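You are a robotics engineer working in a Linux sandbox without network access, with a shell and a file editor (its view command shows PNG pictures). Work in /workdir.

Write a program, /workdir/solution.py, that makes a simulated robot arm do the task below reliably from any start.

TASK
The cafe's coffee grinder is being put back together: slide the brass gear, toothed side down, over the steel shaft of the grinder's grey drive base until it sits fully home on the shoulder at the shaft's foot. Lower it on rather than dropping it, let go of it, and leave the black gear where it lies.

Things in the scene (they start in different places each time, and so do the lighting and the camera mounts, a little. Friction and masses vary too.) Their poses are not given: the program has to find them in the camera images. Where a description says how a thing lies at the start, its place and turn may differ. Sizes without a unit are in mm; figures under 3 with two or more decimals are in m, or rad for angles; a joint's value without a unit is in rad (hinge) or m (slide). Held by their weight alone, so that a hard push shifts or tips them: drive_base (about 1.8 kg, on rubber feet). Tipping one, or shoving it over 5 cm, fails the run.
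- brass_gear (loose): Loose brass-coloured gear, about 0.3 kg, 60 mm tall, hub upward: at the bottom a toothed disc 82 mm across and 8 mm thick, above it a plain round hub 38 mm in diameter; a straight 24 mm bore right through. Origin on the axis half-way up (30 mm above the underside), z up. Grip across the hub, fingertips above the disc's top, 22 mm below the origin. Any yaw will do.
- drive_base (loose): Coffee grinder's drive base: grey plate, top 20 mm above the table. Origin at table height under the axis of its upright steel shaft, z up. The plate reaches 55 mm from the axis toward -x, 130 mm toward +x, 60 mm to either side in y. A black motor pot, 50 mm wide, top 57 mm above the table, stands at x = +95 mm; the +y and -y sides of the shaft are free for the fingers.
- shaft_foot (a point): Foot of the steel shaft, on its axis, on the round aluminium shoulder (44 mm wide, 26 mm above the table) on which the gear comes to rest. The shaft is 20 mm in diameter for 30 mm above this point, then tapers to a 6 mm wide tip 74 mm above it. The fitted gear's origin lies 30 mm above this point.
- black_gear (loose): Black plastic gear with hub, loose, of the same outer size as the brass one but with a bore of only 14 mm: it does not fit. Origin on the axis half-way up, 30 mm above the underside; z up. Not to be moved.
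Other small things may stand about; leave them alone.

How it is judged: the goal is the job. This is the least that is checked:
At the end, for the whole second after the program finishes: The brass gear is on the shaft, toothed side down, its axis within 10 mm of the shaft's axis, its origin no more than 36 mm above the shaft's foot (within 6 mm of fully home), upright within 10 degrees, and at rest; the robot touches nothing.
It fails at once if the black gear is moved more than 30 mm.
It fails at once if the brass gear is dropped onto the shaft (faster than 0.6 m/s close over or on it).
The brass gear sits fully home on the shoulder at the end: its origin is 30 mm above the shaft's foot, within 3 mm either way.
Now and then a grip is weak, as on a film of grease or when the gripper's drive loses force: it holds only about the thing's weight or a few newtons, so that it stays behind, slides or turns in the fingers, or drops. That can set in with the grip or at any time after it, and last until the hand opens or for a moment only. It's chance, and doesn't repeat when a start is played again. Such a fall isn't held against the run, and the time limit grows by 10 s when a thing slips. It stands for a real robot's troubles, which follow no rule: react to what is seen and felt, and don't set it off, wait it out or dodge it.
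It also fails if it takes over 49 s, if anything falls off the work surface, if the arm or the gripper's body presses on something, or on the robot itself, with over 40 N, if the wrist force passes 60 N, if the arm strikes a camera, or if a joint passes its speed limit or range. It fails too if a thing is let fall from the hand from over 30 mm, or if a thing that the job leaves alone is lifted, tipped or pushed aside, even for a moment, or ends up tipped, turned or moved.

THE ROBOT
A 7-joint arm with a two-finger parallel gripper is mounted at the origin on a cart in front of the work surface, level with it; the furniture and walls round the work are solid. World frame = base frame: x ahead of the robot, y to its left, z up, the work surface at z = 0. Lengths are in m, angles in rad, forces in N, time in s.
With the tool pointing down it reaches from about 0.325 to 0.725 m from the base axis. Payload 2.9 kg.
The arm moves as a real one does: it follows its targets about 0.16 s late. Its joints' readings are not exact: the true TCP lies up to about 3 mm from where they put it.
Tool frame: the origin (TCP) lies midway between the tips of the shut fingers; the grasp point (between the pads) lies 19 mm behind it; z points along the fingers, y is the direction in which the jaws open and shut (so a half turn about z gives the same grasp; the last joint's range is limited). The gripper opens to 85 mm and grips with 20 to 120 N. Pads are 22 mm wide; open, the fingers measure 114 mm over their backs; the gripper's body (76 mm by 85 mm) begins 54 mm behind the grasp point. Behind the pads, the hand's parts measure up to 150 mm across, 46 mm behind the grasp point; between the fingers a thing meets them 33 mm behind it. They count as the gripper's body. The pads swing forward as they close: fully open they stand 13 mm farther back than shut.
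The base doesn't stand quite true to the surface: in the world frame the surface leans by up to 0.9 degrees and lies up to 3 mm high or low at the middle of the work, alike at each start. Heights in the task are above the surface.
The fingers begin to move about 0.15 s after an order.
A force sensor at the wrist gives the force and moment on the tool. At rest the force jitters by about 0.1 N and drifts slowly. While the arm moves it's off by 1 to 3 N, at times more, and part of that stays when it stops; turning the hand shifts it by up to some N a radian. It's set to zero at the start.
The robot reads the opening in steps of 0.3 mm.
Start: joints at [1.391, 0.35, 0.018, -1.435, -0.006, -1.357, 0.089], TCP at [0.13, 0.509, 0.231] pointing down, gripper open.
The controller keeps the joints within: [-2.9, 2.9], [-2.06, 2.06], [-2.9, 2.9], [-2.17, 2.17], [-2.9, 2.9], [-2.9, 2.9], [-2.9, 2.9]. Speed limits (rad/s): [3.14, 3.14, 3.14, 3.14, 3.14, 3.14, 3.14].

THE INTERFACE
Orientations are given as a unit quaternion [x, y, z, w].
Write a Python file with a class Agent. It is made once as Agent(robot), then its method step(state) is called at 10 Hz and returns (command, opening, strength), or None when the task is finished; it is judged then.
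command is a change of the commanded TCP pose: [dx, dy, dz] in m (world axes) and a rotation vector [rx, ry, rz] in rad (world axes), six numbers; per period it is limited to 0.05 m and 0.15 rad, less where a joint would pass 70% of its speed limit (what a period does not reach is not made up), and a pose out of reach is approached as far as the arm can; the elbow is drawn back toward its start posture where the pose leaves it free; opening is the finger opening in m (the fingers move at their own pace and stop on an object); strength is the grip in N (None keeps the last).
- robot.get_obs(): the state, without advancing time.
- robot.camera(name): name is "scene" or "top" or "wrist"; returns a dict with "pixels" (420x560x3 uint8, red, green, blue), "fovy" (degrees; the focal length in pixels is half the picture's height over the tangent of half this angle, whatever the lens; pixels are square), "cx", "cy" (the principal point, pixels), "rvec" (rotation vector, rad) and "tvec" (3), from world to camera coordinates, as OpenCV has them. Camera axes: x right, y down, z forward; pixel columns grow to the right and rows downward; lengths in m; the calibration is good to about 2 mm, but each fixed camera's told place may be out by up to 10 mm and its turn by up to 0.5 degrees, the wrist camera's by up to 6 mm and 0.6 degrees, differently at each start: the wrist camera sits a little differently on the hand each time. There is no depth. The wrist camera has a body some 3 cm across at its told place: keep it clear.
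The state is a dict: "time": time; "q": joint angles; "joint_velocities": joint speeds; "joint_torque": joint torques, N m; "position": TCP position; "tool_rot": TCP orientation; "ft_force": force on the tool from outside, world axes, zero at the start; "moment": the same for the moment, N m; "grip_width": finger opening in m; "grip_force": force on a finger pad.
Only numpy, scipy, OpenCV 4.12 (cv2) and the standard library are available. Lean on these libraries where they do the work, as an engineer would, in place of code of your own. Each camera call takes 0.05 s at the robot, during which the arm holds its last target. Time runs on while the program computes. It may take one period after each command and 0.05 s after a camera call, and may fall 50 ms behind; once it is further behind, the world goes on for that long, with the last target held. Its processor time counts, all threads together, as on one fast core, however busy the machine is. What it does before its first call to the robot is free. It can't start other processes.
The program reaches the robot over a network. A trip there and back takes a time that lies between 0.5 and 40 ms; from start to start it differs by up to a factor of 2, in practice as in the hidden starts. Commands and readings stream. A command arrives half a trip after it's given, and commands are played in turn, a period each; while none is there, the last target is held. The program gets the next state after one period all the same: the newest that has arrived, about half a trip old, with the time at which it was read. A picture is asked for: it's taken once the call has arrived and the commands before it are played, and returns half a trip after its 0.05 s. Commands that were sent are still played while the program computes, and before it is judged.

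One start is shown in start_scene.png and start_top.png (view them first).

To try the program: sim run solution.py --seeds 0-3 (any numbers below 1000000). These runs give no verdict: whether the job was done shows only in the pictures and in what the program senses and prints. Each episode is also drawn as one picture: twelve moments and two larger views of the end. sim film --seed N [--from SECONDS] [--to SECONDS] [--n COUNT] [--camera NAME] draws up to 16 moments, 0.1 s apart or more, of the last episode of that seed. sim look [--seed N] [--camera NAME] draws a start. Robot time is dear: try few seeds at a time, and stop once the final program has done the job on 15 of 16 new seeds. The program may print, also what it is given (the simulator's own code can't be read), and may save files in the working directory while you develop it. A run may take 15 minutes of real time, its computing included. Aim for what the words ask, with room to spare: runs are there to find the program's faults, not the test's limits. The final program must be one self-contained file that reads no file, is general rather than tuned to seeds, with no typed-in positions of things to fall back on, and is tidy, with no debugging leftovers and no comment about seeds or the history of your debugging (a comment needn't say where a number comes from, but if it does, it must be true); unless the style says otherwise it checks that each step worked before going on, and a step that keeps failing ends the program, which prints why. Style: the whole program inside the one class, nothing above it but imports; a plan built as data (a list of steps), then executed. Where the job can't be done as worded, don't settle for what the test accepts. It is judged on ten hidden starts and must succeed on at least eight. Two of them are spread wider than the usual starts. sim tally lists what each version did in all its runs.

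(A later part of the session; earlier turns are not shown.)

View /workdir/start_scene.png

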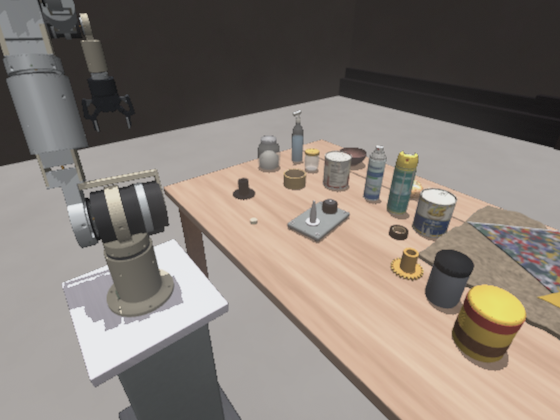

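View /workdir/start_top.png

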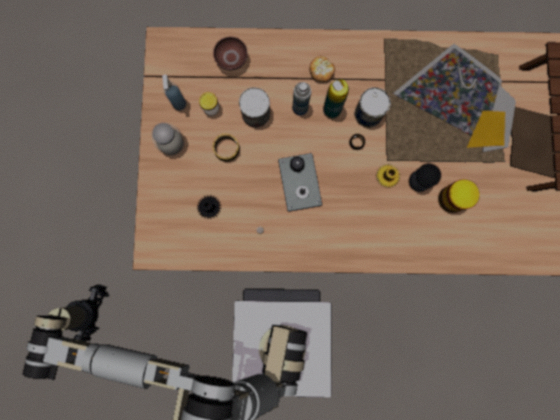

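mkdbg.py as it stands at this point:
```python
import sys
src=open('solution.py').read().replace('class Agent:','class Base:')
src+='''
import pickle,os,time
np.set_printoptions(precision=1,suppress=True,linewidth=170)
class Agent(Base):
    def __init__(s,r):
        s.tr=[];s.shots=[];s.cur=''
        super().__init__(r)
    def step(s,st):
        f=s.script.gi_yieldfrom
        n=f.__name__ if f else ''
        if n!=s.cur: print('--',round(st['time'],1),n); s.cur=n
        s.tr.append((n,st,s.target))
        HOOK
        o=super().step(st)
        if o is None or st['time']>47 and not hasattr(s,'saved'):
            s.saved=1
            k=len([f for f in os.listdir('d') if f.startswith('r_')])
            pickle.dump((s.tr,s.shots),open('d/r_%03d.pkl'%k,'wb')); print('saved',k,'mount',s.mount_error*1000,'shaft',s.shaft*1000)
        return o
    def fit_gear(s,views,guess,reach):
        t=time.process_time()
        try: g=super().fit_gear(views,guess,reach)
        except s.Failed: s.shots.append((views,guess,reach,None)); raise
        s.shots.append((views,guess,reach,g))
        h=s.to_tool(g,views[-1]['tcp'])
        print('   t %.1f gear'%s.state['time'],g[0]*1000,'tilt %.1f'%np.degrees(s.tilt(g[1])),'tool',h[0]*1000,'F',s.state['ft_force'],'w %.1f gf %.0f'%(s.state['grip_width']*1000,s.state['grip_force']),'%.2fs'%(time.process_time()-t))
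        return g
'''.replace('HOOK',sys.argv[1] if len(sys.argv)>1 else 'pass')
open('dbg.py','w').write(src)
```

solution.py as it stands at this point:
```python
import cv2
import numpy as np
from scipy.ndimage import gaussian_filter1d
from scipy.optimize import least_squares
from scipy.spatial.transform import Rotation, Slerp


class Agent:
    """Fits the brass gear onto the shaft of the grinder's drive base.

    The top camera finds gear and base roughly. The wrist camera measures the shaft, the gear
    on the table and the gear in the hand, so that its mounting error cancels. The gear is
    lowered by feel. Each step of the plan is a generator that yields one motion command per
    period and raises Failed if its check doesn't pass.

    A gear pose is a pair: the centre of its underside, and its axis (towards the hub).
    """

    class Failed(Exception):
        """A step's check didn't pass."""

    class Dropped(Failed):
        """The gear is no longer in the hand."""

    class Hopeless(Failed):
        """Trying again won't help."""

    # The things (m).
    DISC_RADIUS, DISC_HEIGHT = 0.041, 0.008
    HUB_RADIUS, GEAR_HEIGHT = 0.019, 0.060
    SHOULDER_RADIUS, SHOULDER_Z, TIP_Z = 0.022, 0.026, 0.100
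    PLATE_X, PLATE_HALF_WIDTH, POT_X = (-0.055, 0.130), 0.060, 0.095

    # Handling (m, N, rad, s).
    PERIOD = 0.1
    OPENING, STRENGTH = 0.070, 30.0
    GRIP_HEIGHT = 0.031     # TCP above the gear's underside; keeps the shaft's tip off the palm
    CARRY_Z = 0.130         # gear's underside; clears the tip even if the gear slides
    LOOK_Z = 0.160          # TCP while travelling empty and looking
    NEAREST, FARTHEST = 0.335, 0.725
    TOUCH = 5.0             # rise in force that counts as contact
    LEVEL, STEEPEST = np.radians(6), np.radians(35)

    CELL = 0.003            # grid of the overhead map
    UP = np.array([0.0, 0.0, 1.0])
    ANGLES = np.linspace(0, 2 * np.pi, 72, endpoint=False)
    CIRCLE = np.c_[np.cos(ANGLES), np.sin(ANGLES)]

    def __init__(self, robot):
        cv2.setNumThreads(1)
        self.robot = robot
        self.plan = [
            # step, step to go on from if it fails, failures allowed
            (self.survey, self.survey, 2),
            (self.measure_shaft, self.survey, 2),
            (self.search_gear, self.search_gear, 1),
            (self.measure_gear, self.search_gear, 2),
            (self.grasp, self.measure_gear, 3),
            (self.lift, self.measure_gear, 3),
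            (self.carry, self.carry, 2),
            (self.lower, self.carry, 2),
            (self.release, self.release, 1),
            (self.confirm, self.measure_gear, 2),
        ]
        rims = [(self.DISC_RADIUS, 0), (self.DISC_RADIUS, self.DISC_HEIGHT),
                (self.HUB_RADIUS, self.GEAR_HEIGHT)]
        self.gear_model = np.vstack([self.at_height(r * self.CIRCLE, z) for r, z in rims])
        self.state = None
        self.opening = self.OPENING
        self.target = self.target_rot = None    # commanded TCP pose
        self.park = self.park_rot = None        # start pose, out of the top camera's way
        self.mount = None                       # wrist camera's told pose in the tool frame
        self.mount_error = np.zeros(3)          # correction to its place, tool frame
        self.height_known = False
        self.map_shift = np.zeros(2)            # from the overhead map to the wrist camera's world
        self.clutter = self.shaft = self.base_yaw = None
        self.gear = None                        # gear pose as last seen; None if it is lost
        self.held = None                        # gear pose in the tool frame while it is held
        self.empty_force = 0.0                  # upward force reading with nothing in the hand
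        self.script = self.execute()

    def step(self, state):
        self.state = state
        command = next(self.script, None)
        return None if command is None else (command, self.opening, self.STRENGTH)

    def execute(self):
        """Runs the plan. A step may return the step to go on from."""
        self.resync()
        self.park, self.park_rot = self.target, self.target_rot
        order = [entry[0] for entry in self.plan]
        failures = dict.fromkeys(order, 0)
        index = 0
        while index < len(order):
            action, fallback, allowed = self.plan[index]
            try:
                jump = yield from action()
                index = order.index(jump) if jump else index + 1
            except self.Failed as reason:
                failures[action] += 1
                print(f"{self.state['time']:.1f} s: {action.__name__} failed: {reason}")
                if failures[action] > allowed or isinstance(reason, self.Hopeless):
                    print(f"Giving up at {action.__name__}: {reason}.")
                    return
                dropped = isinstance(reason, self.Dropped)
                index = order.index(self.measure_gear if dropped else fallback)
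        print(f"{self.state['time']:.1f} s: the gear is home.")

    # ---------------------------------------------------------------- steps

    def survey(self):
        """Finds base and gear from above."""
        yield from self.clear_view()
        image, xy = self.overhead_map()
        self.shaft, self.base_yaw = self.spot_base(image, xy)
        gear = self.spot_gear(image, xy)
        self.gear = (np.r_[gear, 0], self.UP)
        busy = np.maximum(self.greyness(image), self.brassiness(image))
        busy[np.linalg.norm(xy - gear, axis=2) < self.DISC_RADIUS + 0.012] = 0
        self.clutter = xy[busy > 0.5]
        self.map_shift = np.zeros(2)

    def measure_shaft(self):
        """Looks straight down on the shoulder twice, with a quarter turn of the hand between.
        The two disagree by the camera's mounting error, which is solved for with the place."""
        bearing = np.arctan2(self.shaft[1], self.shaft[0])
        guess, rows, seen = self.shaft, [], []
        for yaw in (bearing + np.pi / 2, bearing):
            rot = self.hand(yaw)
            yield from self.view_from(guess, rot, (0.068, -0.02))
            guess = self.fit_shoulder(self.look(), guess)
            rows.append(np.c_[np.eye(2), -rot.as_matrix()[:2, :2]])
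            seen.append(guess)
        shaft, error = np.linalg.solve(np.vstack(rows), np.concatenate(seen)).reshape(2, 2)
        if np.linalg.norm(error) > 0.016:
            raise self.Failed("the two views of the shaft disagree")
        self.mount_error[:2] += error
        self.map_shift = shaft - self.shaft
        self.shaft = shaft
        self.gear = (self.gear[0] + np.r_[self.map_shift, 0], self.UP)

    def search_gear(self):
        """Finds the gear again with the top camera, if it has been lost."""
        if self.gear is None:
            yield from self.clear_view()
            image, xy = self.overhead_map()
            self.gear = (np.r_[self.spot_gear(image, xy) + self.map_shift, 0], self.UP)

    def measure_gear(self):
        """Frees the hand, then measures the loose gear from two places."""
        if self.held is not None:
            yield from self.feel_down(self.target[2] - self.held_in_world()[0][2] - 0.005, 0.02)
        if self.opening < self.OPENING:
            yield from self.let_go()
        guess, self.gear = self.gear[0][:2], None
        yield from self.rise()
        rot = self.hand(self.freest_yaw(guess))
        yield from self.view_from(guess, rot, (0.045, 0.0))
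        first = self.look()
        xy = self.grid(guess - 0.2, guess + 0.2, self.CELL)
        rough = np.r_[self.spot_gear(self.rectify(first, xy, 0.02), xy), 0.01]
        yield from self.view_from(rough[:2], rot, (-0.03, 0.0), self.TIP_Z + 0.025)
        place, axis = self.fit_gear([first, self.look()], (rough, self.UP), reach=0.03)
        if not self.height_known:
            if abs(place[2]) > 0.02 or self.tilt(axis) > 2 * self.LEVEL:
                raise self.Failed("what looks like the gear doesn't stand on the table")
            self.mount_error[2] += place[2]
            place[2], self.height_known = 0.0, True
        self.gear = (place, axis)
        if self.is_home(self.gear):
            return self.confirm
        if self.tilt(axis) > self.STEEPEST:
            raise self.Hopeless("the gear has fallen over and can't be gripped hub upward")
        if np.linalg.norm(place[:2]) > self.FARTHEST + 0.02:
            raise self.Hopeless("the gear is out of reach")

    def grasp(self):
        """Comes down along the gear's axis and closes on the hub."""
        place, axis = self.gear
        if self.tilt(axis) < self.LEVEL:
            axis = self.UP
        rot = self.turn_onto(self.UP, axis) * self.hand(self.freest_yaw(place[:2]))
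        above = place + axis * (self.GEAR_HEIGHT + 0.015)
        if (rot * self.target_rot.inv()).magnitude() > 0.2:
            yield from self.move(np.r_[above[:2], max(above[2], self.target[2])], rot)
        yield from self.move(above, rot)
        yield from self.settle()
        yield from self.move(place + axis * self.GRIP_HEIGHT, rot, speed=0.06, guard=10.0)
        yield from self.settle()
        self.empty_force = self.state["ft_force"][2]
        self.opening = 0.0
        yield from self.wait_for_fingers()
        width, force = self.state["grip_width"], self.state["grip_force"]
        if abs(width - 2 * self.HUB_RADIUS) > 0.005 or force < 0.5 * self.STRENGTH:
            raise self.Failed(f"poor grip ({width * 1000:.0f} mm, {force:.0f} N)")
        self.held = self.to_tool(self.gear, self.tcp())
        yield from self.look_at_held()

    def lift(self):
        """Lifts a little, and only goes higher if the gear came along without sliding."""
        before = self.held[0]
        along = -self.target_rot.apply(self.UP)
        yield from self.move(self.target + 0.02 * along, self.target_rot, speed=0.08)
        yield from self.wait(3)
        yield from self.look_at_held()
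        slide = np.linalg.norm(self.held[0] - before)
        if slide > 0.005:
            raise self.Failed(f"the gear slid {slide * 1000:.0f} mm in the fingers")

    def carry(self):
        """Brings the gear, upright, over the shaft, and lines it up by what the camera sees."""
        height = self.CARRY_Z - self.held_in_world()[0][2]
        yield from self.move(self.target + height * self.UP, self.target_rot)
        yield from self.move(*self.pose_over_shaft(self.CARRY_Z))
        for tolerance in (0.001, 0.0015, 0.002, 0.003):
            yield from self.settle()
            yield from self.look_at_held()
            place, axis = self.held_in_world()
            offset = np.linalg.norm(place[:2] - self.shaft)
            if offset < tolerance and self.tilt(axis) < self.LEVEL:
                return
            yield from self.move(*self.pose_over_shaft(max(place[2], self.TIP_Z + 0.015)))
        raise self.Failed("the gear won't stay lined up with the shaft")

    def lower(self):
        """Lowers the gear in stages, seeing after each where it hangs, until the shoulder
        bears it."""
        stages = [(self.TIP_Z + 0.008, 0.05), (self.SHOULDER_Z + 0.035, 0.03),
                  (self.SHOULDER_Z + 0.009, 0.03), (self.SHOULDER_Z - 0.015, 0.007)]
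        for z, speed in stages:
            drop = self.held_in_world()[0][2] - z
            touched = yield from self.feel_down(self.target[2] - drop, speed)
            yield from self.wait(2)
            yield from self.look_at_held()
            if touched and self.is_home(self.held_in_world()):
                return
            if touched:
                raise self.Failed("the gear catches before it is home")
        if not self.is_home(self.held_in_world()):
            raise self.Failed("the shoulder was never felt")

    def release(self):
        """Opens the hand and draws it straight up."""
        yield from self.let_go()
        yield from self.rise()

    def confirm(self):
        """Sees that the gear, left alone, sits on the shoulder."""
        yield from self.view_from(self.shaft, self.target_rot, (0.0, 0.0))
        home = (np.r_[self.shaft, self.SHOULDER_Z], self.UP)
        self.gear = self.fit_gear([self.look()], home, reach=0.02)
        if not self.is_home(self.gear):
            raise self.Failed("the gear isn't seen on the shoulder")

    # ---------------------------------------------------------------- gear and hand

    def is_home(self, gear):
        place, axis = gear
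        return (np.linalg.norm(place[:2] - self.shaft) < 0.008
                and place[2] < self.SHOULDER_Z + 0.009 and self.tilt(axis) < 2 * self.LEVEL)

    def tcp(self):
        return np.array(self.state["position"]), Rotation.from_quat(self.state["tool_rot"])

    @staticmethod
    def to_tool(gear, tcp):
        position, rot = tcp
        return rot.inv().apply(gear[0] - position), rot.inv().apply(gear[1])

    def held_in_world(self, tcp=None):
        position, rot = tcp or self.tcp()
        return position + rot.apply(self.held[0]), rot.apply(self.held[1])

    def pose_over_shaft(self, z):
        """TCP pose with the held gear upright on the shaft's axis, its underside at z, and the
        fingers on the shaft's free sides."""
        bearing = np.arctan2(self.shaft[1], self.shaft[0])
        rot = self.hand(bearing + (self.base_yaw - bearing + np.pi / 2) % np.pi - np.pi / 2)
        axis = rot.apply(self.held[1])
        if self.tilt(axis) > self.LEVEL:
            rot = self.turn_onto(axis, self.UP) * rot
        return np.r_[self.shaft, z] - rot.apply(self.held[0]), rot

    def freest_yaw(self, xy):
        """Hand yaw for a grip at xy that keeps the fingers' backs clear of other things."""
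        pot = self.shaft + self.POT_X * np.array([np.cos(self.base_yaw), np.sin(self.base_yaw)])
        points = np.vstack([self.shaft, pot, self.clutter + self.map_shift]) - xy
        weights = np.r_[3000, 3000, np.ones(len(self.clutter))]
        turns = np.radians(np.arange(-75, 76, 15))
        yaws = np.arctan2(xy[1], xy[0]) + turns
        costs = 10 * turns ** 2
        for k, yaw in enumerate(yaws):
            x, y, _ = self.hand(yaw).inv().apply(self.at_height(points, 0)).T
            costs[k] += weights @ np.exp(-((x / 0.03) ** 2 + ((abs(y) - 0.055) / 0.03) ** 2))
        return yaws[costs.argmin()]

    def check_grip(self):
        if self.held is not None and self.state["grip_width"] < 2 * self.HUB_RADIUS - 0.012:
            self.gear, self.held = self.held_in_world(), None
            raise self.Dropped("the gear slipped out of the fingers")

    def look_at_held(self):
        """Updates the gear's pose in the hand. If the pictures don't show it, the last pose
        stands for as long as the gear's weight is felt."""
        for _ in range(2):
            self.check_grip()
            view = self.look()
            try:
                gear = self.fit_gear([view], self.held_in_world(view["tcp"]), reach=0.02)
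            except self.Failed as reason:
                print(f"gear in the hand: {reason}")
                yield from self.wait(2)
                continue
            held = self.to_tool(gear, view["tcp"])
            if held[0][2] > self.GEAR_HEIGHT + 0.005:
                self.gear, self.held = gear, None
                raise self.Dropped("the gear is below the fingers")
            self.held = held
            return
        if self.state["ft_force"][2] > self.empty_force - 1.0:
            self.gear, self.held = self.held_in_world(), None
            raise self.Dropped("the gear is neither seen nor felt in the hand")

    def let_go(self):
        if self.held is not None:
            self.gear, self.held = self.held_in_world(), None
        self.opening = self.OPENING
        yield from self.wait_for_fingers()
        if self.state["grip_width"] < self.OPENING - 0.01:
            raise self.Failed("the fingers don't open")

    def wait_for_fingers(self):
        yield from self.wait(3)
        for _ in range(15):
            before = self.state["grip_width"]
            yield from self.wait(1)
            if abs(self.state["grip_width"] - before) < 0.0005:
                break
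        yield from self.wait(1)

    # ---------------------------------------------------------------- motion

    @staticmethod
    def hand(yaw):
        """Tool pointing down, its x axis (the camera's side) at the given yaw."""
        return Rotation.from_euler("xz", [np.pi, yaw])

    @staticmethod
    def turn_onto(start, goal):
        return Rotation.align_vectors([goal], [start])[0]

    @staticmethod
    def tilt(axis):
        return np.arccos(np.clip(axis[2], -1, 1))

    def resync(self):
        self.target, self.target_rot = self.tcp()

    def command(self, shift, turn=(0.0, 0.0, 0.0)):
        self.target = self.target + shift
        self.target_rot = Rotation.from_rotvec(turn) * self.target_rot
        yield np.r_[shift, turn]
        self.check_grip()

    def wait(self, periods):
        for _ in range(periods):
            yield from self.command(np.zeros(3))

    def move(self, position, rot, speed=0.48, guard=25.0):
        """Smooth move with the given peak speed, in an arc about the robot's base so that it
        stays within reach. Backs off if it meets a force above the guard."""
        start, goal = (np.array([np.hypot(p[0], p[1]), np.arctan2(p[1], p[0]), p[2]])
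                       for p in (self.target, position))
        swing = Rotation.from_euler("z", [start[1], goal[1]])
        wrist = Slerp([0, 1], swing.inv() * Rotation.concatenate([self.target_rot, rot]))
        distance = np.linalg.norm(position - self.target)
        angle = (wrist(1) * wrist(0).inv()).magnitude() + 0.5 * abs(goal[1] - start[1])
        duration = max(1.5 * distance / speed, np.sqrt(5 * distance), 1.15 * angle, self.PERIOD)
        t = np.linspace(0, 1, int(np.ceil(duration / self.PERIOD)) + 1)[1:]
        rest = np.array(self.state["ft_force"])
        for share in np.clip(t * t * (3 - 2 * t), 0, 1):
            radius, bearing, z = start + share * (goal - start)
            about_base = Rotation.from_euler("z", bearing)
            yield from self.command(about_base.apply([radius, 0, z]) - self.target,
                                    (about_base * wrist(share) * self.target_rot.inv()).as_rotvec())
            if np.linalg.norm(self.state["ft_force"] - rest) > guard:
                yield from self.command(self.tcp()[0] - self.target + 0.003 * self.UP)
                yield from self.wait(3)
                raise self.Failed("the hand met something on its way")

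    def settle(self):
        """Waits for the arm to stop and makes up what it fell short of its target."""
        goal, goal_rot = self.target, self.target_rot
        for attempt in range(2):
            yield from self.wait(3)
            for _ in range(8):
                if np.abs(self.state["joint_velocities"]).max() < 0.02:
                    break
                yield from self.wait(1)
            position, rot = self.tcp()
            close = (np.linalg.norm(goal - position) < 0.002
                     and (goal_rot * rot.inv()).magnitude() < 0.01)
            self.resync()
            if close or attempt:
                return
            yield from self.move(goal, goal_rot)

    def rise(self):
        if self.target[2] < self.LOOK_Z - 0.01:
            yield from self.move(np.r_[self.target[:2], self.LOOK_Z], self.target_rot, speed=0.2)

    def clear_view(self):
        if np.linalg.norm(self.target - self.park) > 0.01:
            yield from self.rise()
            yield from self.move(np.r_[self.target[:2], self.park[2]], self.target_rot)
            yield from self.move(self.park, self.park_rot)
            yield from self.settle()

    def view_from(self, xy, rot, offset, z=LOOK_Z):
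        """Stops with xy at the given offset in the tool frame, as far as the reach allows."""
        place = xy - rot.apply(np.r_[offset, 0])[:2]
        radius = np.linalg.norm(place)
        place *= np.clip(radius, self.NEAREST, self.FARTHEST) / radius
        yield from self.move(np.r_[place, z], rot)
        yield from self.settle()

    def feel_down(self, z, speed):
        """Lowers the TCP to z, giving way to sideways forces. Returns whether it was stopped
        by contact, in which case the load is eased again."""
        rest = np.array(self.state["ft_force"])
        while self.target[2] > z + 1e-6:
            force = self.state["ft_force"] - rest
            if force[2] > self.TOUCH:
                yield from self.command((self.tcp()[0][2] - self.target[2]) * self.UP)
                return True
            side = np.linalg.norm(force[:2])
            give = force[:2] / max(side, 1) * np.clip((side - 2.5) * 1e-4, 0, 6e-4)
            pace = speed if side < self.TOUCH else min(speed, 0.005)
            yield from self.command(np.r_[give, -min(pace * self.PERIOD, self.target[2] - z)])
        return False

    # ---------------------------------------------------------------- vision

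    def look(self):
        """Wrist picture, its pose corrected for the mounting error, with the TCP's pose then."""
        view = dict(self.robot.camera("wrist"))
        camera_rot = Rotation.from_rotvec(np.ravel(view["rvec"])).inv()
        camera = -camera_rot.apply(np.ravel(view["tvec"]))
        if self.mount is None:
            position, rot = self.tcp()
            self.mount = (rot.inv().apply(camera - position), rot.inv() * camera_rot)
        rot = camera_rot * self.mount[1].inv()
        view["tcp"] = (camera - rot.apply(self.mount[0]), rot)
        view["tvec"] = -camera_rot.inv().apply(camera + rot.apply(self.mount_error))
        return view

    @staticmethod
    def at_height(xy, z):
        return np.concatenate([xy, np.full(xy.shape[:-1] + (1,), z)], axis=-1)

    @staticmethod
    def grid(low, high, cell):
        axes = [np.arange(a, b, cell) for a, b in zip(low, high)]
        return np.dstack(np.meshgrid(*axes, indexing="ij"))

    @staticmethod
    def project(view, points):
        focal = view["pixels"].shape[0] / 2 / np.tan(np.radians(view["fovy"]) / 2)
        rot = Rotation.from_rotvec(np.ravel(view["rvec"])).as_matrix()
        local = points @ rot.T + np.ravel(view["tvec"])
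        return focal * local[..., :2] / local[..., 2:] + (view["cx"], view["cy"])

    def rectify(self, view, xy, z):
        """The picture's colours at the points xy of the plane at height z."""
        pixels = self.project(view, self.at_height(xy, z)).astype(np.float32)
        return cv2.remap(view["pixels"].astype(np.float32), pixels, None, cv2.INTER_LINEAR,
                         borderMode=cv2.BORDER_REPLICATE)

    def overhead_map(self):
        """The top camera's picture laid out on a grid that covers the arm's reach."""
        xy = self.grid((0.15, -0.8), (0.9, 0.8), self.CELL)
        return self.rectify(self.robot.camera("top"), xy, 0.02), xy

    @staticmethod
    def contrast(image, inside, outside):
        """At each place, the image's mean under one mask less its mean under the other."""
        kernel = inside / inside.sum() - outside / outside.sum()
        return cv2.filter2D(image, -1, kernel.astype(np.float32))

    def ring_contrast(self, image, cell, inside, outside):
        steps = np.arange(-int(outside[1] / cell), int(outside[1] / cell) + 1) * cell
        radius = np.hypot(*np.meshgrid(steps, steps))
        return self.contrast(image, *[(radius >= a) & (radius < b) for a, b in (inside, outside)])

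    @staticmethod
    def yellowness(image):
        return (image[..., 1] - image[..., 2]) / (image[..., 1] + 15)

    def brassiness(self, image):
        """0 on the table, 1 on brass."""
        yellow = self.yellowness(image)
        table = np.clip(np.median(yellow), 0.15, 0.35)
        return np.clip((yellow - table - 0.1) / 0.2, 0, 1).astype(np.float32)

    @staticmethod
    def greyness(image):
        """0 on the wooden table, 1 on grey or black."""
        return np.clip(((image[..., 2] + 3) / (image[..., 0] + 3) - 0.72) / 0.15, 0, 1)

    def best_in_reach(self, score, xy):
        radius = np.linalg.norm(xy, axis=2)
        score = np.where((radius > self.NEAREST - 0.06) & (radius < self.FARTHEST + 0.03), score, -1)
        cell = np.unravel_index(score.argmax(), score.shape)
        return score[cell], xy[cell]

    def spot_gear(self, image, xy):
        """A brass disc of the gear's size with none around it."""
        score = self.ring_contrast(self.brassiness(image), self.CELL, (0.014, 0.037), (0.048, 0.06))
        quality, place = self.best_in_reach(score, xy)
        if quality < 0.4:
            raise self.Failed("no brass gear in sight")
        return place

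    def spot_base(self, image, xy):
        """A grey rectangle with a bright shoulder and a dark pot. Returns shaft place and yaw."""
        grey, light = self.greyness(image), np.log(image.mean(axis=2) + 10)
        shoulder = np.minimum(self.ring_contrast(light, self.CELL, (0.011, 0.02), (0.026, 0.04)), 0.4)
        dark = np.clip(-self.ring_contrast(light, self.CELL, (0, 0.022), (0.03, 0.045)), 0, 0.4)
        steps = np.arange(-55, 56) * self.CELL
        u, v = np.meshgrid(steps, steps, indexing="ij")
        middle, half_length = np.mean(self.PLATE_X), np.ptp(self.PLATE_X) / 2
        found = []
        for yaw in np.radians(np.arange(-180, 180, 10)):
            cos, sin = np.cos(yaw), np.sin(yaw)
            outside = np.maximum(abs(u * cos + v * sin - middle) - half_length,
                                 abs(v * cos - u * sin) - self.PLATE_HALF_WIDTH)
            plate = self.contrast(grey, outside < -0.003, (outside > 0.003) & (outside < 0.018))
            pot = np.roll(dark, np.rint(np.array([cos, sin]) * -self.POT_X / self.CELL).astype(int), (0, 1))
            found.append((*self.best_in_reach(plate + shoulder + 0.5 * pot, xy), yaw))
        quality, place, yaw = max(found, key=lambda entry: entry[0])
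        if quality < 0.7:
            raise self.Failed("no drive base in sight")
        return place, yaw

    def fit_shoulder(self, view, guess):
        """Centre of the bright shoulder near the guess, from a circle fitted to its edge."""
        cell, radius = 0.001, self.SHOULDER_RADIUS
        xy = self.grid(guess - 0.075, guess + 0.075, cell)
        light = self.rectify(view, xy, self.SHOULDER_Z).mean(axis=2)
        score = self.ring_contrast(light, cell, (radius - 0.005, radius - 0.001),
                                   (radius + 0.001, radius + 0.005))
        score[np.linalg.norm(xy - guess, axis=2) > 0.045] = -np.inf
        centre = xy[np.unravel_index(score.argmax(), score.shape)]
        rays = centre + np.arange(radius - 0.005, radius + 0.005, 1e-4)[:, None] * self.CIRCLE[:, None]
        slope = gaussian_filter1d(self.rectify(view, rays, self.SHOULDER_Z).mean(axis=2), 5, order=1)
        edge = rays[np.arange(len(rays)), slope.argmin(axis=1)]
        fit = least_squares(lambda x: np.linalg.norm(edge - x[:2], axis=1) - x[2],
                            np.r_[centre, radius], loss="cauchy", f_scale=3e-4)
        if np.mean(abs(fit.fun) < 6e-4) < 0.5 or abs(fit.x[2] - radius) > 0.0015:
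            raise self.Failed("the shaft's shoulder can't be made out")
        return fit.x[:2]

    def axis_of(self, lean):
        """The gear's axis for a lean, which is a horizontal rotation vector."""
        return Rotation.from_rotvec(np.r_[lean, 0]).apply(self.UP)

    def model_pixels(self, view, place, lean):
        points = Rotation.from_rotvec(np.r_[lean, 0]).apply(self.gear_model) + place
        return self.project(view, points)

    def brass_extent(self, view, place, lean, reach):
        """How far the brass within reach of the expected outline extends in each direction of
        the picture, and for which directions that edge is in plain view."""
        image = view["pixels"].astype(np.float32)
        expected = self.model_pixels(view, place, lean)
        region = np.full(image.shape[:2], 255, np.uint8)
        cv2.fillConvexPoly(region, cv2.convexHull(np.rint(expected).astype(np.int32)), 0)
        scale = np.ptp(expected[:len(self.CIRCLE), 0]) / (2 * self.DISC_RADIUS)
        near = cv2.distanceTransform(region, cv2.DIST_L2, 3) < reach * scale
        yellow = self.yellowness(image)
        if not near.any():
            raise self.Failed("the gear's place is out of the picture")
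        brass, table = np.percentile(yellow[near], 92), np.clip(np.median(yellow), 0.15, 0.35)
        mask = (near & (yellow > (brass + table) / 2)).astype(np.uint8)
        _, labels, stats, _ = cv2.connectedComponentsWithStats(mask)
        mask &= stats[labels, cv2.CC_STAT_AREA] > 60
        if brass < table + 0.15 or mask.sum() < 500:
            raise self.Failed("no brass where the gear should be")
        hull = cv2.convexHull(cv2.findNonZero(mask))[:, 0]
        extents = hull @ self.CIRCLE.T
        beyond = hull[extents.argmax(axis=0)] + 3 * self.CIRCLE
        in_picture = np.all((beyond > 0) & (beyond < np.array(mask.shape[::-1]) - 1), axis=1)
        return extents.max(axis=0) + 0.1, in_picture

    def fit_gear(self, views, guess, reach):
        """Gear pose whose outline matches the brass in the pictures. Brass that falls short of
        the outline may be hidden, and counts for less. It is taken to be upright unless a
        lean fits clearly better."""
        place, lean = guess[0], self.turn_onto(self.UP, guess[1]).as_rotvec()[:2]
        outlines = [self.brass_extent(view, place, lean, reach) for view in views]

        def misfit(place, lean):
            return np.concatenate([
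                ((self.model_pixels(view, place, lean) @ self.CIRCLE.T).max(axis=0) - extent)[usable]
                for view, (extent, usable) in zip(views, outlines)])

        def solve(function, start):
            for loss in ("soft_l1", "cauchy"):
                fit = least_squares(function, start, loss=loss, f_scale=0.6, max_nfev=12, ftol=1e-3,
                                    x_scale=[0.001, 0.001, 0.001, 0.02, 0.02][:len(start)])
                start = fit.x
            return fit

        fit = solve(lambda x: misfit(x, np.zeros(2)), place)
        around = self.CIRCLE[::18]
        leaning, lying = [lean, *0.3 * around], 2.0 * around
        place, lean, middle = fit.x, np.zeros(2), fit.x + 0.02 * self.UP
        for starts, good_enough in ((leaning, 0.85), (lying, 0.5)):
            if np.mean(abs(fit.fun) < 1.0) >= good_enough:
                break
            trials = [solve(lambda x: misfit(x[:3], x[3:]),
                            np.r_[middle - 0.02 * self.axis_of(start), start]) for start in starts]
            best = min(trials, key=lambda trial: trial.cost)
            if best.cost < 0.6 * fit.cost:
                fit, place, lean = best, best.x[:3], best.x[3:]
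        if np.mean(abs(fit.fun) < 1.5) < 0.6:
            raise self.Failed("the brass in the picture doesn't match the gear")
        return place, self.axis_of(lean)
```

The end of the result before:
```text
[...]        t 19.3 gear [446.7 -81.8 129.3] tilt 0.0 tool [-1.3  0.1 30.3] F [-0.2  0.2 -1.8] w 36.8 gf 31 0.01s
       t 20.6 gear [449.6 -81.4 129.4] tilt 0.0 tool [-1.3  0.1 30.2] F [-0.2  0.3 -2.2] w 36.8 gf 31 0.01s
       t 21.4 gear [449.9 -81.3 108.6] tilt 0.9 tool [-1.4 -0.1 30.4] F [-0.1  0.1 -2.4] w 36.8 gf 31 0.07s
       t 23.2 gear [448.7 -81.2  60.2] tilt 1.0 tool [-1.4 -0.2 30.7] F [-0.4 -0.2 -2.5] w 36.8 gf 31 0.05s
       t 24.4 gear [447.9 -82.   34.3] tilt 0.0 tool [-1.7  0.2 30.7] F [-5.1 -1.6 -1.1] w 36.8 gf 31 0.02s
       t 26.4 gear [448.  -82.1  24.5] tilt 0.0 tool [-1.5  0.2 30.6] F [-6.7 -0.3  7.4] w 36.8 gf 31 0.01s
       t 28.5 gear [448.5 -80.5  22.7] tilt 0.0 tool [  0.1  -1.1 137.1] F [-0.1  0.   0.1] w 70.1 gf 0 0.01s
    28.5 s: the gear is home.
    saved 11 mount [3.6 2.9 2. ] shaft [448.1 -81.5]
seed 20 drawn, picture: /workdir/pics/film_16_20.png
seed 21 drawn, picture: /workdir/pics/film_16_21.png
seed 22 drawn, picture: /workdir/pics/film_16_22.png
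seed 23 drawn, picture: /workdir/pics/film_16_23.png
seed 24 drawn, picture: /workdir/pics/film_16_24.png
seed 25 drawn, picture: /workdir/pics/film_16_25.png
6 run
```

```bash
cd /workdir; python3 - <<'E'
import pickle,numpy as np,cv2
np.set_printoptions(precision=2,suppress=True,linewidth=190)
for n in (8,10,9):
    tr,_=pickle.load(open('d/r_%03d.pkl'%n,'rb'))
    v=np.array([abs(st['joint_velocities']).max() for _,st,_ in tr]); k=v.argmax(); print(n)
    for nm,st,t in tr[k-3:k+3]: print(nm,round(st['time'],2),st['joint_velocities'],st['q'],st['position'],round(st['grip_width']*1e3,1),round(st['grip_force']))
tr,_=pickle.load(open('d/r_008.pkl','rb'))
for nm,st,t in tr:
    if 15.5<st['time']<18.5: print(round(st['time'],2),st['ft_force'],round(st['grip_width']*1e3,1),round(st['grip_force']))
# straightness of the table edge
for f in ('d/p1_426.pkl','d/p1_462.pkl'):
  for tag,st,c in pickle.load(open(f,'rb'))[0][5:8]:
    im=c['pixels'].astype(np.float32); w=cv2.GaussianBlur((im[...,0]-im[...,1])/(im[...,0]+10),(0,0),1)
    d=np.diff(w,axis=0)[280:]; P=np.array([(x,280+d[:,x].argmin()) for x in range(5,555) if im[280+d[:,x].argmin():][3:8,x].mean()>45 and d[:,x].min()<-.02],float)
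    from scipy.optimize import least_squares as ls
    if len(P)>100:
        u=(P[:,0]-280)/280; r=ls(lambda p:np.polyval(p,u)-P[:,1],[0,0,np.median(P[:,1])],loss='cauchy'); print(f,len(P),r.x,np.mean(abs(r.fun)<1))
E
```

```text
8
measure_shaft 5.47 [ 0.2  -0.11 -0.19 -0.18  0.08  0.07  1.07] [-0.03  0.47 -0.13 -1.47  0.06 -1.21 -1.17] [ 0.53 -0.11  0.16] 70.1 0
measure_shaft 5.57 [ 0.21 -0.11 -0.2  -0.19  0.08  0.07  1.13] [-0.01  0.46 -0.15 -1.48  0.06 -1.2  -1.06] [ 0.53 -0.1   0.16] 70.1 0
measure_shaft 5.67 [ 0.21 -0.12 -0.2  -0.19  0.07  0.07  1.17] [ 0.01  0.45 -0.17 -1.5   0.07 -1.2  -0.95] [ 0.52 -0.1   0.16] 70.1 0
measure_shaft 5.77 [ 0.22 -0.12 -0.19 -0.2   0.07  0.07  1.18] [ 0.03  0.44 -0.19 -1.52  0.08 -1.19 -0.83] [ 0.51 -0.1   0.16] 70.1 0
measure_shaft 5.87 [ 0.21 -0.12 -0.18 -0.19  0.06  0.06  1.18] [ 0.06  0.42 -0.2  -1.54  0.08 -1.18 -0.71] [ 0.51 -0.09  0.16] 70.1 0
measure_shaft 5.97 [ 0.2  -0.11 -0.17 -0.18  0.05  0.06  1.12] [ 0.08  0.41 -0.22 -1.56  0.09 -1.18 -0.6 ] [ 0.5  -0.09  0.16] 70.1 0
10
measure_shaft 5.42 [ 0.21 -0.1  -0.15 -0.15  0.04  0.04  1.12] [-0.02  0.35 -0.19 -1.64  0.06 -1.15 -1.19] [ 0.47 -0.12  0.16] 70.1 0
measure_shaft 5.52 [ 0.22 -0.11 -0.15 -0.16  0.03  0.05  1.18] [ 0.    0.34 -0.2  -1.66  0.07 -1.15 -1.07] [ 0.46 -0.12  0.16] 70.1 0
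measure_shaft 5.62 [ 0.23 -0.11 -0.15 -0.17  0.03  0.04  1.23] [ 0.03  0.33 -0.22 -1.68  0.07 -1.14 -0.95] [ 0.46 -0.11  0.16] 70.1 0
measure_shaft 5.72 [ 0.23 -0.11 -0.15 -0.17  0.03  0.04  1.25] [ 0.05  0.32 -0.23 -1.69  0.07 -1.14 -0.83] [ 0.45 -0.11  0.16] 70.1 0
measure_shaft 5.82 [ 0.22 -0.11 -0.14 -0.16  0.02  0.04  1.24] [ 0.07  0.31 -0.25 -1.71  0.08 -1.13 -0.7 ] [ 0.45 -0.1   0.16] 70.1 0
measure_shaft 5.92 [ 0.21 -0.11 -0.13 -0.16  0.01  0.04  1.18] [ 0.09  0.3  -0.26 -1.73  0.08 -1.13 -0.58] [ 0.44 -0.1   0.16] 70.1 0
9
measure_shaft 5.47 [ 0.2  -0.1  -0.2  -0.17  0.1   0.07  1.06] [-0.    0.55 -0.08 -1.33  0.04 -1.26 -1.16] [ 0.58 -0.08  0.16] 70.1 0
measure_shaft 5.57 [ 0.21 -0.1  -0.2  -0.18  0.1   0.07  1.13] [ 0.02  0.54 -0.1  -1.35  0.05 -1.25 -1.05] [ 0.57 -0.07  0.16] 70.1 0
measure_shaft 5.67 [ 0.22 -0.1  -0.21 -0.19  0.1   0.07  1.17] [ 0.04  0.53 -0.12 -1.37  0.06 -1.24 -0.94] [ 0.57 -0.07  0.16] 70.1 0
measure_shaft 5.77 [ 0.22 -0.1  -0.2  -0.19  0.09  0.07  1.18] [ 0.06  0.52 -0.14 -1.39  0.07 -1.24 -0.82] [ 0.56 -0.07  0.16] 70.1 0
measure_shaft 5.87 [ 0.21 -0.1  -0.19 -0.18  0.08  0.07  1.18] [ 0.08  0.51 -0.16 -1.41  0.08 -1.23 -0.7 ] [ 0.55 -0.06  0.16] 70.1 0
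measure_shaft 5.97 [ 0.21 -0.1  -0.18 -0.17  0.08  0.06  1.12] [ 0.1   0.5  -0.18 -1.43  0.09 -1.22 -0.59] [ 0.55 -0.06  0.16] 70.1 0
15.68 [ 0.57  0.21 -3.5 ] 36.2 31
15.78 [ 0.65  0.48 -3.96] 36.2 31
15.88 [ 0.72  0.45 -3.96] 36.2 31
15.98 [-0.37  0.23 -4.56] 36.2 31
16.08 [ 0.15 -0.1  -3.41] 36.2 31
16.18 [ 0.06  0.29 -4.18] 36.2 31
16.28 [ 0.4  -0.34 -4.16] 36.2 31
16.38 [ 0.65 -0.11 -2.48] 36.2 31
16.48 [-0.03 -0.12 -2.46] 36.2 31
16.58 [ 0.13 -0.29 -2.74] 35.6 33
16.68 [-1.15  1.27 -3.52] 35.6 36
16.78 [-0.08  0.86 -2.64] 35.6 36
16.88 [-0.33 -0.26 -3.06] 35.6 36
16.98 [ 1.06 -0.03 -3.05] 35.6 36
17.08 [ 0.2   0.59 -2.6 ] 35.6 36
17.18 [ 2.65 -0.19 -2.56] 35.6 36
17.28 [ 0.94  0.11 -3.23] 35.6 36
17.38 [-0.52 -0.47 -4.36] 35.6 36
17.48 [ 2.48 -1.96 -3.43] 35.6 36
17.58 [ 0.9  -0.04 -3.59] 35.6 36
17.68 [-0.07 -1.44 -3.85] 35.6 36
17.78 [-0.68 -1.5  -3.44] 35.6 36
17.88 [-0.27 -1.46 -2.73] 35.6 36
17.98 [ 0.49 -1.09 -3.26] 35.6 36
18.08 [-0.12 -1.08 -3.2 ] 35.6 36
18.18 [ 0.05  0.09 -3.41] 35.6 36
18.28 [ 0.03 -0.24 -3.2 ] 35.6 36
18.38 [ 0.13 -0.42 -3.26] 35.6 36
18.48 [ 0.11 -0.39 -3.29] 35.6 36
d/p1_426.pkl 494 [ -0.71   4.07 308.39] 0.6497975708502024
d/p1_426.pkl 444 [  2.6    7.22 346.26] 0.7432432432432432
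d/p1_426.pkl 357 [  1.35   6.71 384.95] 0.8179271708683473
d/p1_462.pkl 454 [ -0.38   3.45 343.38] 0.8568281938325991
d/p1_462.pkl 417 [  0.19   5.02 384.75] 0.8513189448441247
<stdin>:14: RuntimeWarning: Mean of empty slice.
numpy/_core/_methods.py:144: RuntimeWarning: invalid value encountered in divide
  ret = ret.dtype.type(ret / rcount)
```

```bash
cd /workdir; python3 - <<'E'
import pickle,numpy as np,cv2
np.set_printoptions(precision=2,suppress=True,linewidth=190)
for n,a,b in ((8,16.2,17.0),(10,14.3,15.9)):
    tr,_=pickle.load(open('d/r_%03d.pkl'%n,'rb'))
    for nm,st,t in tr:
        if a<st['time']<b: print(nm,round(st['time'],2),st['joint_velocities'],st['q'][4:]*57.3,st['ft_force'],st['moment'],round(st['grip_width']*1e3,1),round(st['grip_force']))
for n in (8,10):
    tr,_=pickle.load(open('d/r_%03d.pkl'%n,'rb'))
    q=np.array([s['q'] for _,s,_ in tr]); t=np.array([s['time'] for _,s,_ in tr]); v=abs(np.diff(q,axis=0)/np.diff(t)[:,None]); print(v.max(0),t[v.argmax(0)])
E
sim tally
```

```text
carry 16.28 [-0.01 -0.16  0.03  0.24 -0.   -0.39 -0.  ] [ -2.41 -69.88   5.83] [ 0.4  -0.34 -4.16] [-0.    0.01  0.01] 36.2 31
carry 16.38 [-0.01 -0.11  0.02  0.19 -0.   -0.3   0.  ] [ -2.41 -71.88   5.83] [ 0.65 -0.11 -2.48] [-0. -0.  0.] 36.2 31
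carry 16.48 [-0.02 -0.06  0.02  0.1   0.   -0.16  0.  ] [ -2.4  -73.22   5.83] [-0.03 -0.12 -2.46] [ 0.04  0.02 -0.  ] 36.2 31
carry 16.58 [-0.04 -0.03 -0.    0.02  0.05 -0.05 -0.66] [ -2.35 -73.83   5.72] [ 0.13 -0.29 -2.74] [0.04 0.01 0.13] 35.6 33
carry 16.68 [-0.12 -0.04 -0.02  0.    0.13  0.01 -0.  ] [ -2.06 -74.01   6.4 ] [-1.15  1.27 -3.52] [0.12 0.18 0.02] 35.6 36
carry 16.78 [-0.31 -0.06 -0.2  -0.08  0.06  0.    0.04] [ -1.68 -73.96   6.51] [-0.08  0.86 -2.64] [ 0.12 -0.   -0.  ] 35.6 36
carry 16.88 [-0.37 -0.06 -0.22 -0.14  0.12  0.06  0.08] [ -1.14 -73.73   6.85] [-0.33 -0.26 -3.06] [0.03 0.   0.  ] 35.6 36
carry 16.98 [-0.42 -0.08 -0.24 -0.15  0.13  0.07  0.1 ] [ -0.42 -73.35   7.36] [ 1.06 -0.03 -3.05] [ 0.06  0.01 -0.  ] 35.6 36
grasp 14.39 [-0.    0.    0.01 -0.01 -0.01  0.01  0.01] [ -3.53 -64.86   5.88] [-0.58 -0.2  -0.25] [-0.   -0.    0.02] 70.1 0
grasp 14.49 [-0.01 -0.    0.01 -0.   -0.01  0.    0.01] [ -3.58 -64.81   5.9 ] [-0.58 -0.18 -0.09] [ 0.01 -0.    0.01] 70.1 0
grasp 14.59 [-0.   -0.    0.01 -0.   -0.01  0.    0.  ] [ -3.62 -64.8    5.93] [-0.54 -0.13 -0.06] [ 0.   -0.01  0.01] 70.1 0
grasp 14.69 [-0.   -0.    0.01 -0.   -0.01  0.    0.  ] [ -3.66 -64.79   5.96] [-0.6  -0.17  0.19] [-0.01 -0.    0.02] 69.5 0
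grasp 14.79 [-0.   -0.    0.01 -0.   -0.01 -0.    0.01] [ -3.7  -64.79   5.98] [-0.44 -0.22 -0.13] [ 0.01 -0.    0.  ] 55.8 0
grasp 14.89 [-0.03 -0.01  0.03 -0.01 -0.05 -0.02 -0.01] [ -3.81 -64.82   5.94] [-1.03 -1.37  1.6 ] [-0.26  0.15 -0.  ] 40.7 1
grasp 14.99 [-0.01  0.01  0.01  0.02 -0.01 -0.02  0.  ] [ -3.81 -64.84   5.75] [-0.43 -0.35  5.55] [0.   0.07 0.01] 37.7 31
grasp 15.09 [-0.    0.    0.01  0.   -0.01 -0.    0.  ] [ -3.86 -64.85   5.77] [-0.73 -0.82  5.51] [-0.08  0.08 -0.01] 37.7 31
grasp 15.19 [-0.    0.    0.01  0.   -0.01 -0.   -0.01] [ -3.85 -64.82   5.83] [-0.85 -0.51  1.04] [ 0.01  0.02 -0.  ] 35.9 38
lift 15.39 [ 0.    0.    0.01  0.   -0.01 -0.    0.01] [ -3.87 -64.83   5.83] [-0.82 -0.33  2.51] [0.1  0.   0.02] 35.9 38
lift 15.49 [-0.   -0.    0.01  0.   -0.   -0.    0.02] [ -3.9  -64.84   5.89] [-0.91 -0.42  2.37] [0.06 0.01 0.02] 35.9 38
lift 15.59 [-0.   -0.02  0.02 -0.02  0.01 -0.13  0.33] [ -3.91 -65.01   6.29] [ 0.65 -0.79 -2.17] [-0.03 -0.2   0.  ] 35.9 38
lift 15.69 [-0.   -0.08  0.01  0.05 -0.   -0.16 -0.03] [ -3.91 -65.88   6.54] [-1.18  0.15 -4.52] [0.04 0.02 0.01] 35.9 37
lift 15.79 [-0.01 -0.07  0.01  0.06  0.   -0.05 -0.02] [ -3.91 -66.5    6.4 ] [-1.03 -0.   -2.72] [-0.01 -0.02  0.01] 35.9 37
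lift 15.89 [-0.   -0.03  0.01  0.03 -0.01 -0.04 -0.01] [ -3.96 -66.6    6.31] [ 0.18 -0.56 -2.53] [-0.04 -0.06  0.  ] 35.9 37
[0.78 0.39 0.34 0.45 0.15 0.41 1.19] [ 2.38 10.93  8.55 10.93 17.18 16.08  5.77]
[0.77 0.51 0.18 0.81 0.12 0.43 1.25] [ 2.12  8.41 10.6  17.59 10.7  26.57  5.72]
version 1, probe0.py: 1 runs, on seeds 0; peak wrist force 0 N, highest fall 0 mm, largest shift of a thing to be left alone 0 mm
version 2, probe1.py: 2 runs, on seeds 11,17; peak wrist force 1 N, highest fall 0 mm, largest shift of a thing to be left alone 0 mm
version 3, dbg.py: 1 runs, on seeds 11; peak wrist force 9 N, highest fall 0 mm, largest shift of a thing to be left alone 0 mm
version 4, dbg.py: 4 runs, on seeds 0-3; peak wrist force 12 N, highest fall 0 mm, largest shift of a thing to be left alone 0 mm
version 5, dbg.py: 1 runs, on seeds 26; peak wrist force 8 N, highest fall 93 mm, largest shift of a thing to be left alone 0 mm
version 6, dbg.py: 1 runs, on seeds 8; peak wrist force 6 N, highest fall 69 mm, largest shift of a thing to be left alone 0 mm
version 7, dbg.py: 6 runs, on seeds 20-25; peak wrist force 12 N, highest fall 0 mm, largest shift of a thing to be left alone 0 mm
The program as it stands hasn't run.
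```

```bash
cd /workdir; python3 - <<'E'
s=open('solution.py').read()
def rep(a,b):
    global s
    assert s.count(a)==1,(a,s.count(a)); s=s.replace(a,b)
rep("0.070, 30.0","0.070, 22.0")
rep('''    def feel_down(self, z, speed):
        """Lowers the TCP to z, giving way to sideways forces. Returns whether it was stopped
        by contact, in which case the load is eased again."""
        rest = np.array(self.state["ft_force"])
''','''    def feel_down(self, z, speed, rest):
        """Lowers the TCP to z, giving way to sideways forces; rest is the force reading without
        contact. Returns whether it was stopped by contact from below."""
''')
rep("(side - 2.5) * 1e-4","(side - 1.5) * 1e-4")
rep('''        for z, speed in stages:''','''        hanging = np.array(self.state["ft_force"])
        for z, speed in stages:''')
rep("self.target[2] - drop, speed)","self.target[2] - drop, speed, hanging)")
rep('''            yield from self.feel_down(self.target[2] - self.held_in_world()[0][2] - 0.005, 0.02)
''','''            drop = self.held_in_world()[0][2] + 0.005
            yield from self.feel_down(self.target[2] - drop, 0.02, np.array(self.state["ft_force"]))
''')
rep("abs(fit.fun) < 1.5) < 0.6","abs(fit.fun) < 2.0) < 0.6")
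open('solution.py','w').write(s)
E
python3 mkdbg.py "if n=='lift' and not hasattr(s,'k'): s.k=0; s.opening=0.0405; print('INJECT loose grip')
        if n=='lower' and not hasattr(s,'j') and st['position'][2]<0.115: s.j=0; print('INJECT drop on shaft')
        if hasattr(s,'j'):
            s.j+=1
            if s.j==1: s.opening=0.042
            if s.j==3: s.opening=0.0"; sim run dbg.py --seeds 22
```

```text
seed 22: ran (36.68 s, 0.37 s of it while the program computed)
  peaks (forces smoothed over 0.04 s; joint_speed as a share of its limit): {'wrist_N': 12.14, 'joint_speed': 0.38}
  printed:
    -- 0.5 measure_shaft
    -- 7.7 measure_gear
       t 11.4 gear [464.1 374.2  -6. ] tilt 0.0 tool [-31.9   3.5 130.7] F [-0.2  0.   0.1] w 70.1 gf 0 0.10s
    -- 11.6 grasp
       t 14.6 gear [462.8 373.1  -0.6] tilt 0.0 tool [-1.1  0.1 31.5] F [-0.1 -0.1  2.9] w 36.8 gf 23 0.02s
    -- 14.8 lift
    INJECT loose grip
       t 15.4 gear [460.3 371.9  -1.1] tilt 0.0 tool [-3.4 -0.1 50.6] F [-0.3  0.2  0.1] w 40.4 gf 0 0.02s
    15.4 s: lift failed: the gear slid 19 mm in the fingers
    -- 15.6 measure_gear
       t 19.4 gear [461.3 373.7   0.2] tilt 0.0 tool [-29.5  -0.4 124.5] F [-0.3 -0.  -0.1] w 70.1 gf 0 0.09s
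    -- 19.6 grasp
       t 22.6 gear [459.9 372.6  -0.6] tilt 0.0 tool [-1.5  0.2 31.7] F [ 0.1 -0.1  3.2] w 36.8 gf 23 0.02s
    -- 22.8 lift
       t 23.4 gear [459.4 372.4  17.7] tilt 0.0 tool [-1.3  0.1 31.7] F [-0.3 -0.3 -2.1] w 36.8 gf 22 0.01s
    -- 23.6 carry
       t 28.2 gear [585.1 -19.  131.4] tilt 0.0 tool [-1.8  0.1 32.3] F [-0.2 -0.2 -2.5] w 36.8 gf 22 0.02s
    -- 28.4 lower
       t 29.0 gear [585.3 -18.9 109.4] tilt 0.0 tool [-1.7  0.1 32.1] F [ 0.2 -0.  -2.4] w 36.8 gf 22 0.02s
    INJECT drop on shaft
    30.8 s: lower failed: the gear slipped out of the fingers
    -- 30.9 measure_gear
       t 34.4 gear [583.9 -19.1  29.7] tilt 0.0 tool [-26.1  -0.9  94.9] F [-0.2 -0.1  0.3] w 70.1 gf 0 0.09s
    -- 34.6 confirm
       t 35.3 gear [582.5 -19.6  26.5] tilt 0.0 tool [ -3.5   0.2 132.4] F [-0.1 -0.   0.3] w 70.1 gf 0 0.01s
    35.3 s: the gear is home.
    saved 13 mount [ 2.8 -2.3 -6. ] shaft [585.3 -18.8]
seed 22 drawn, picture: /workdir/pics/film_17_22.png
1 run
```

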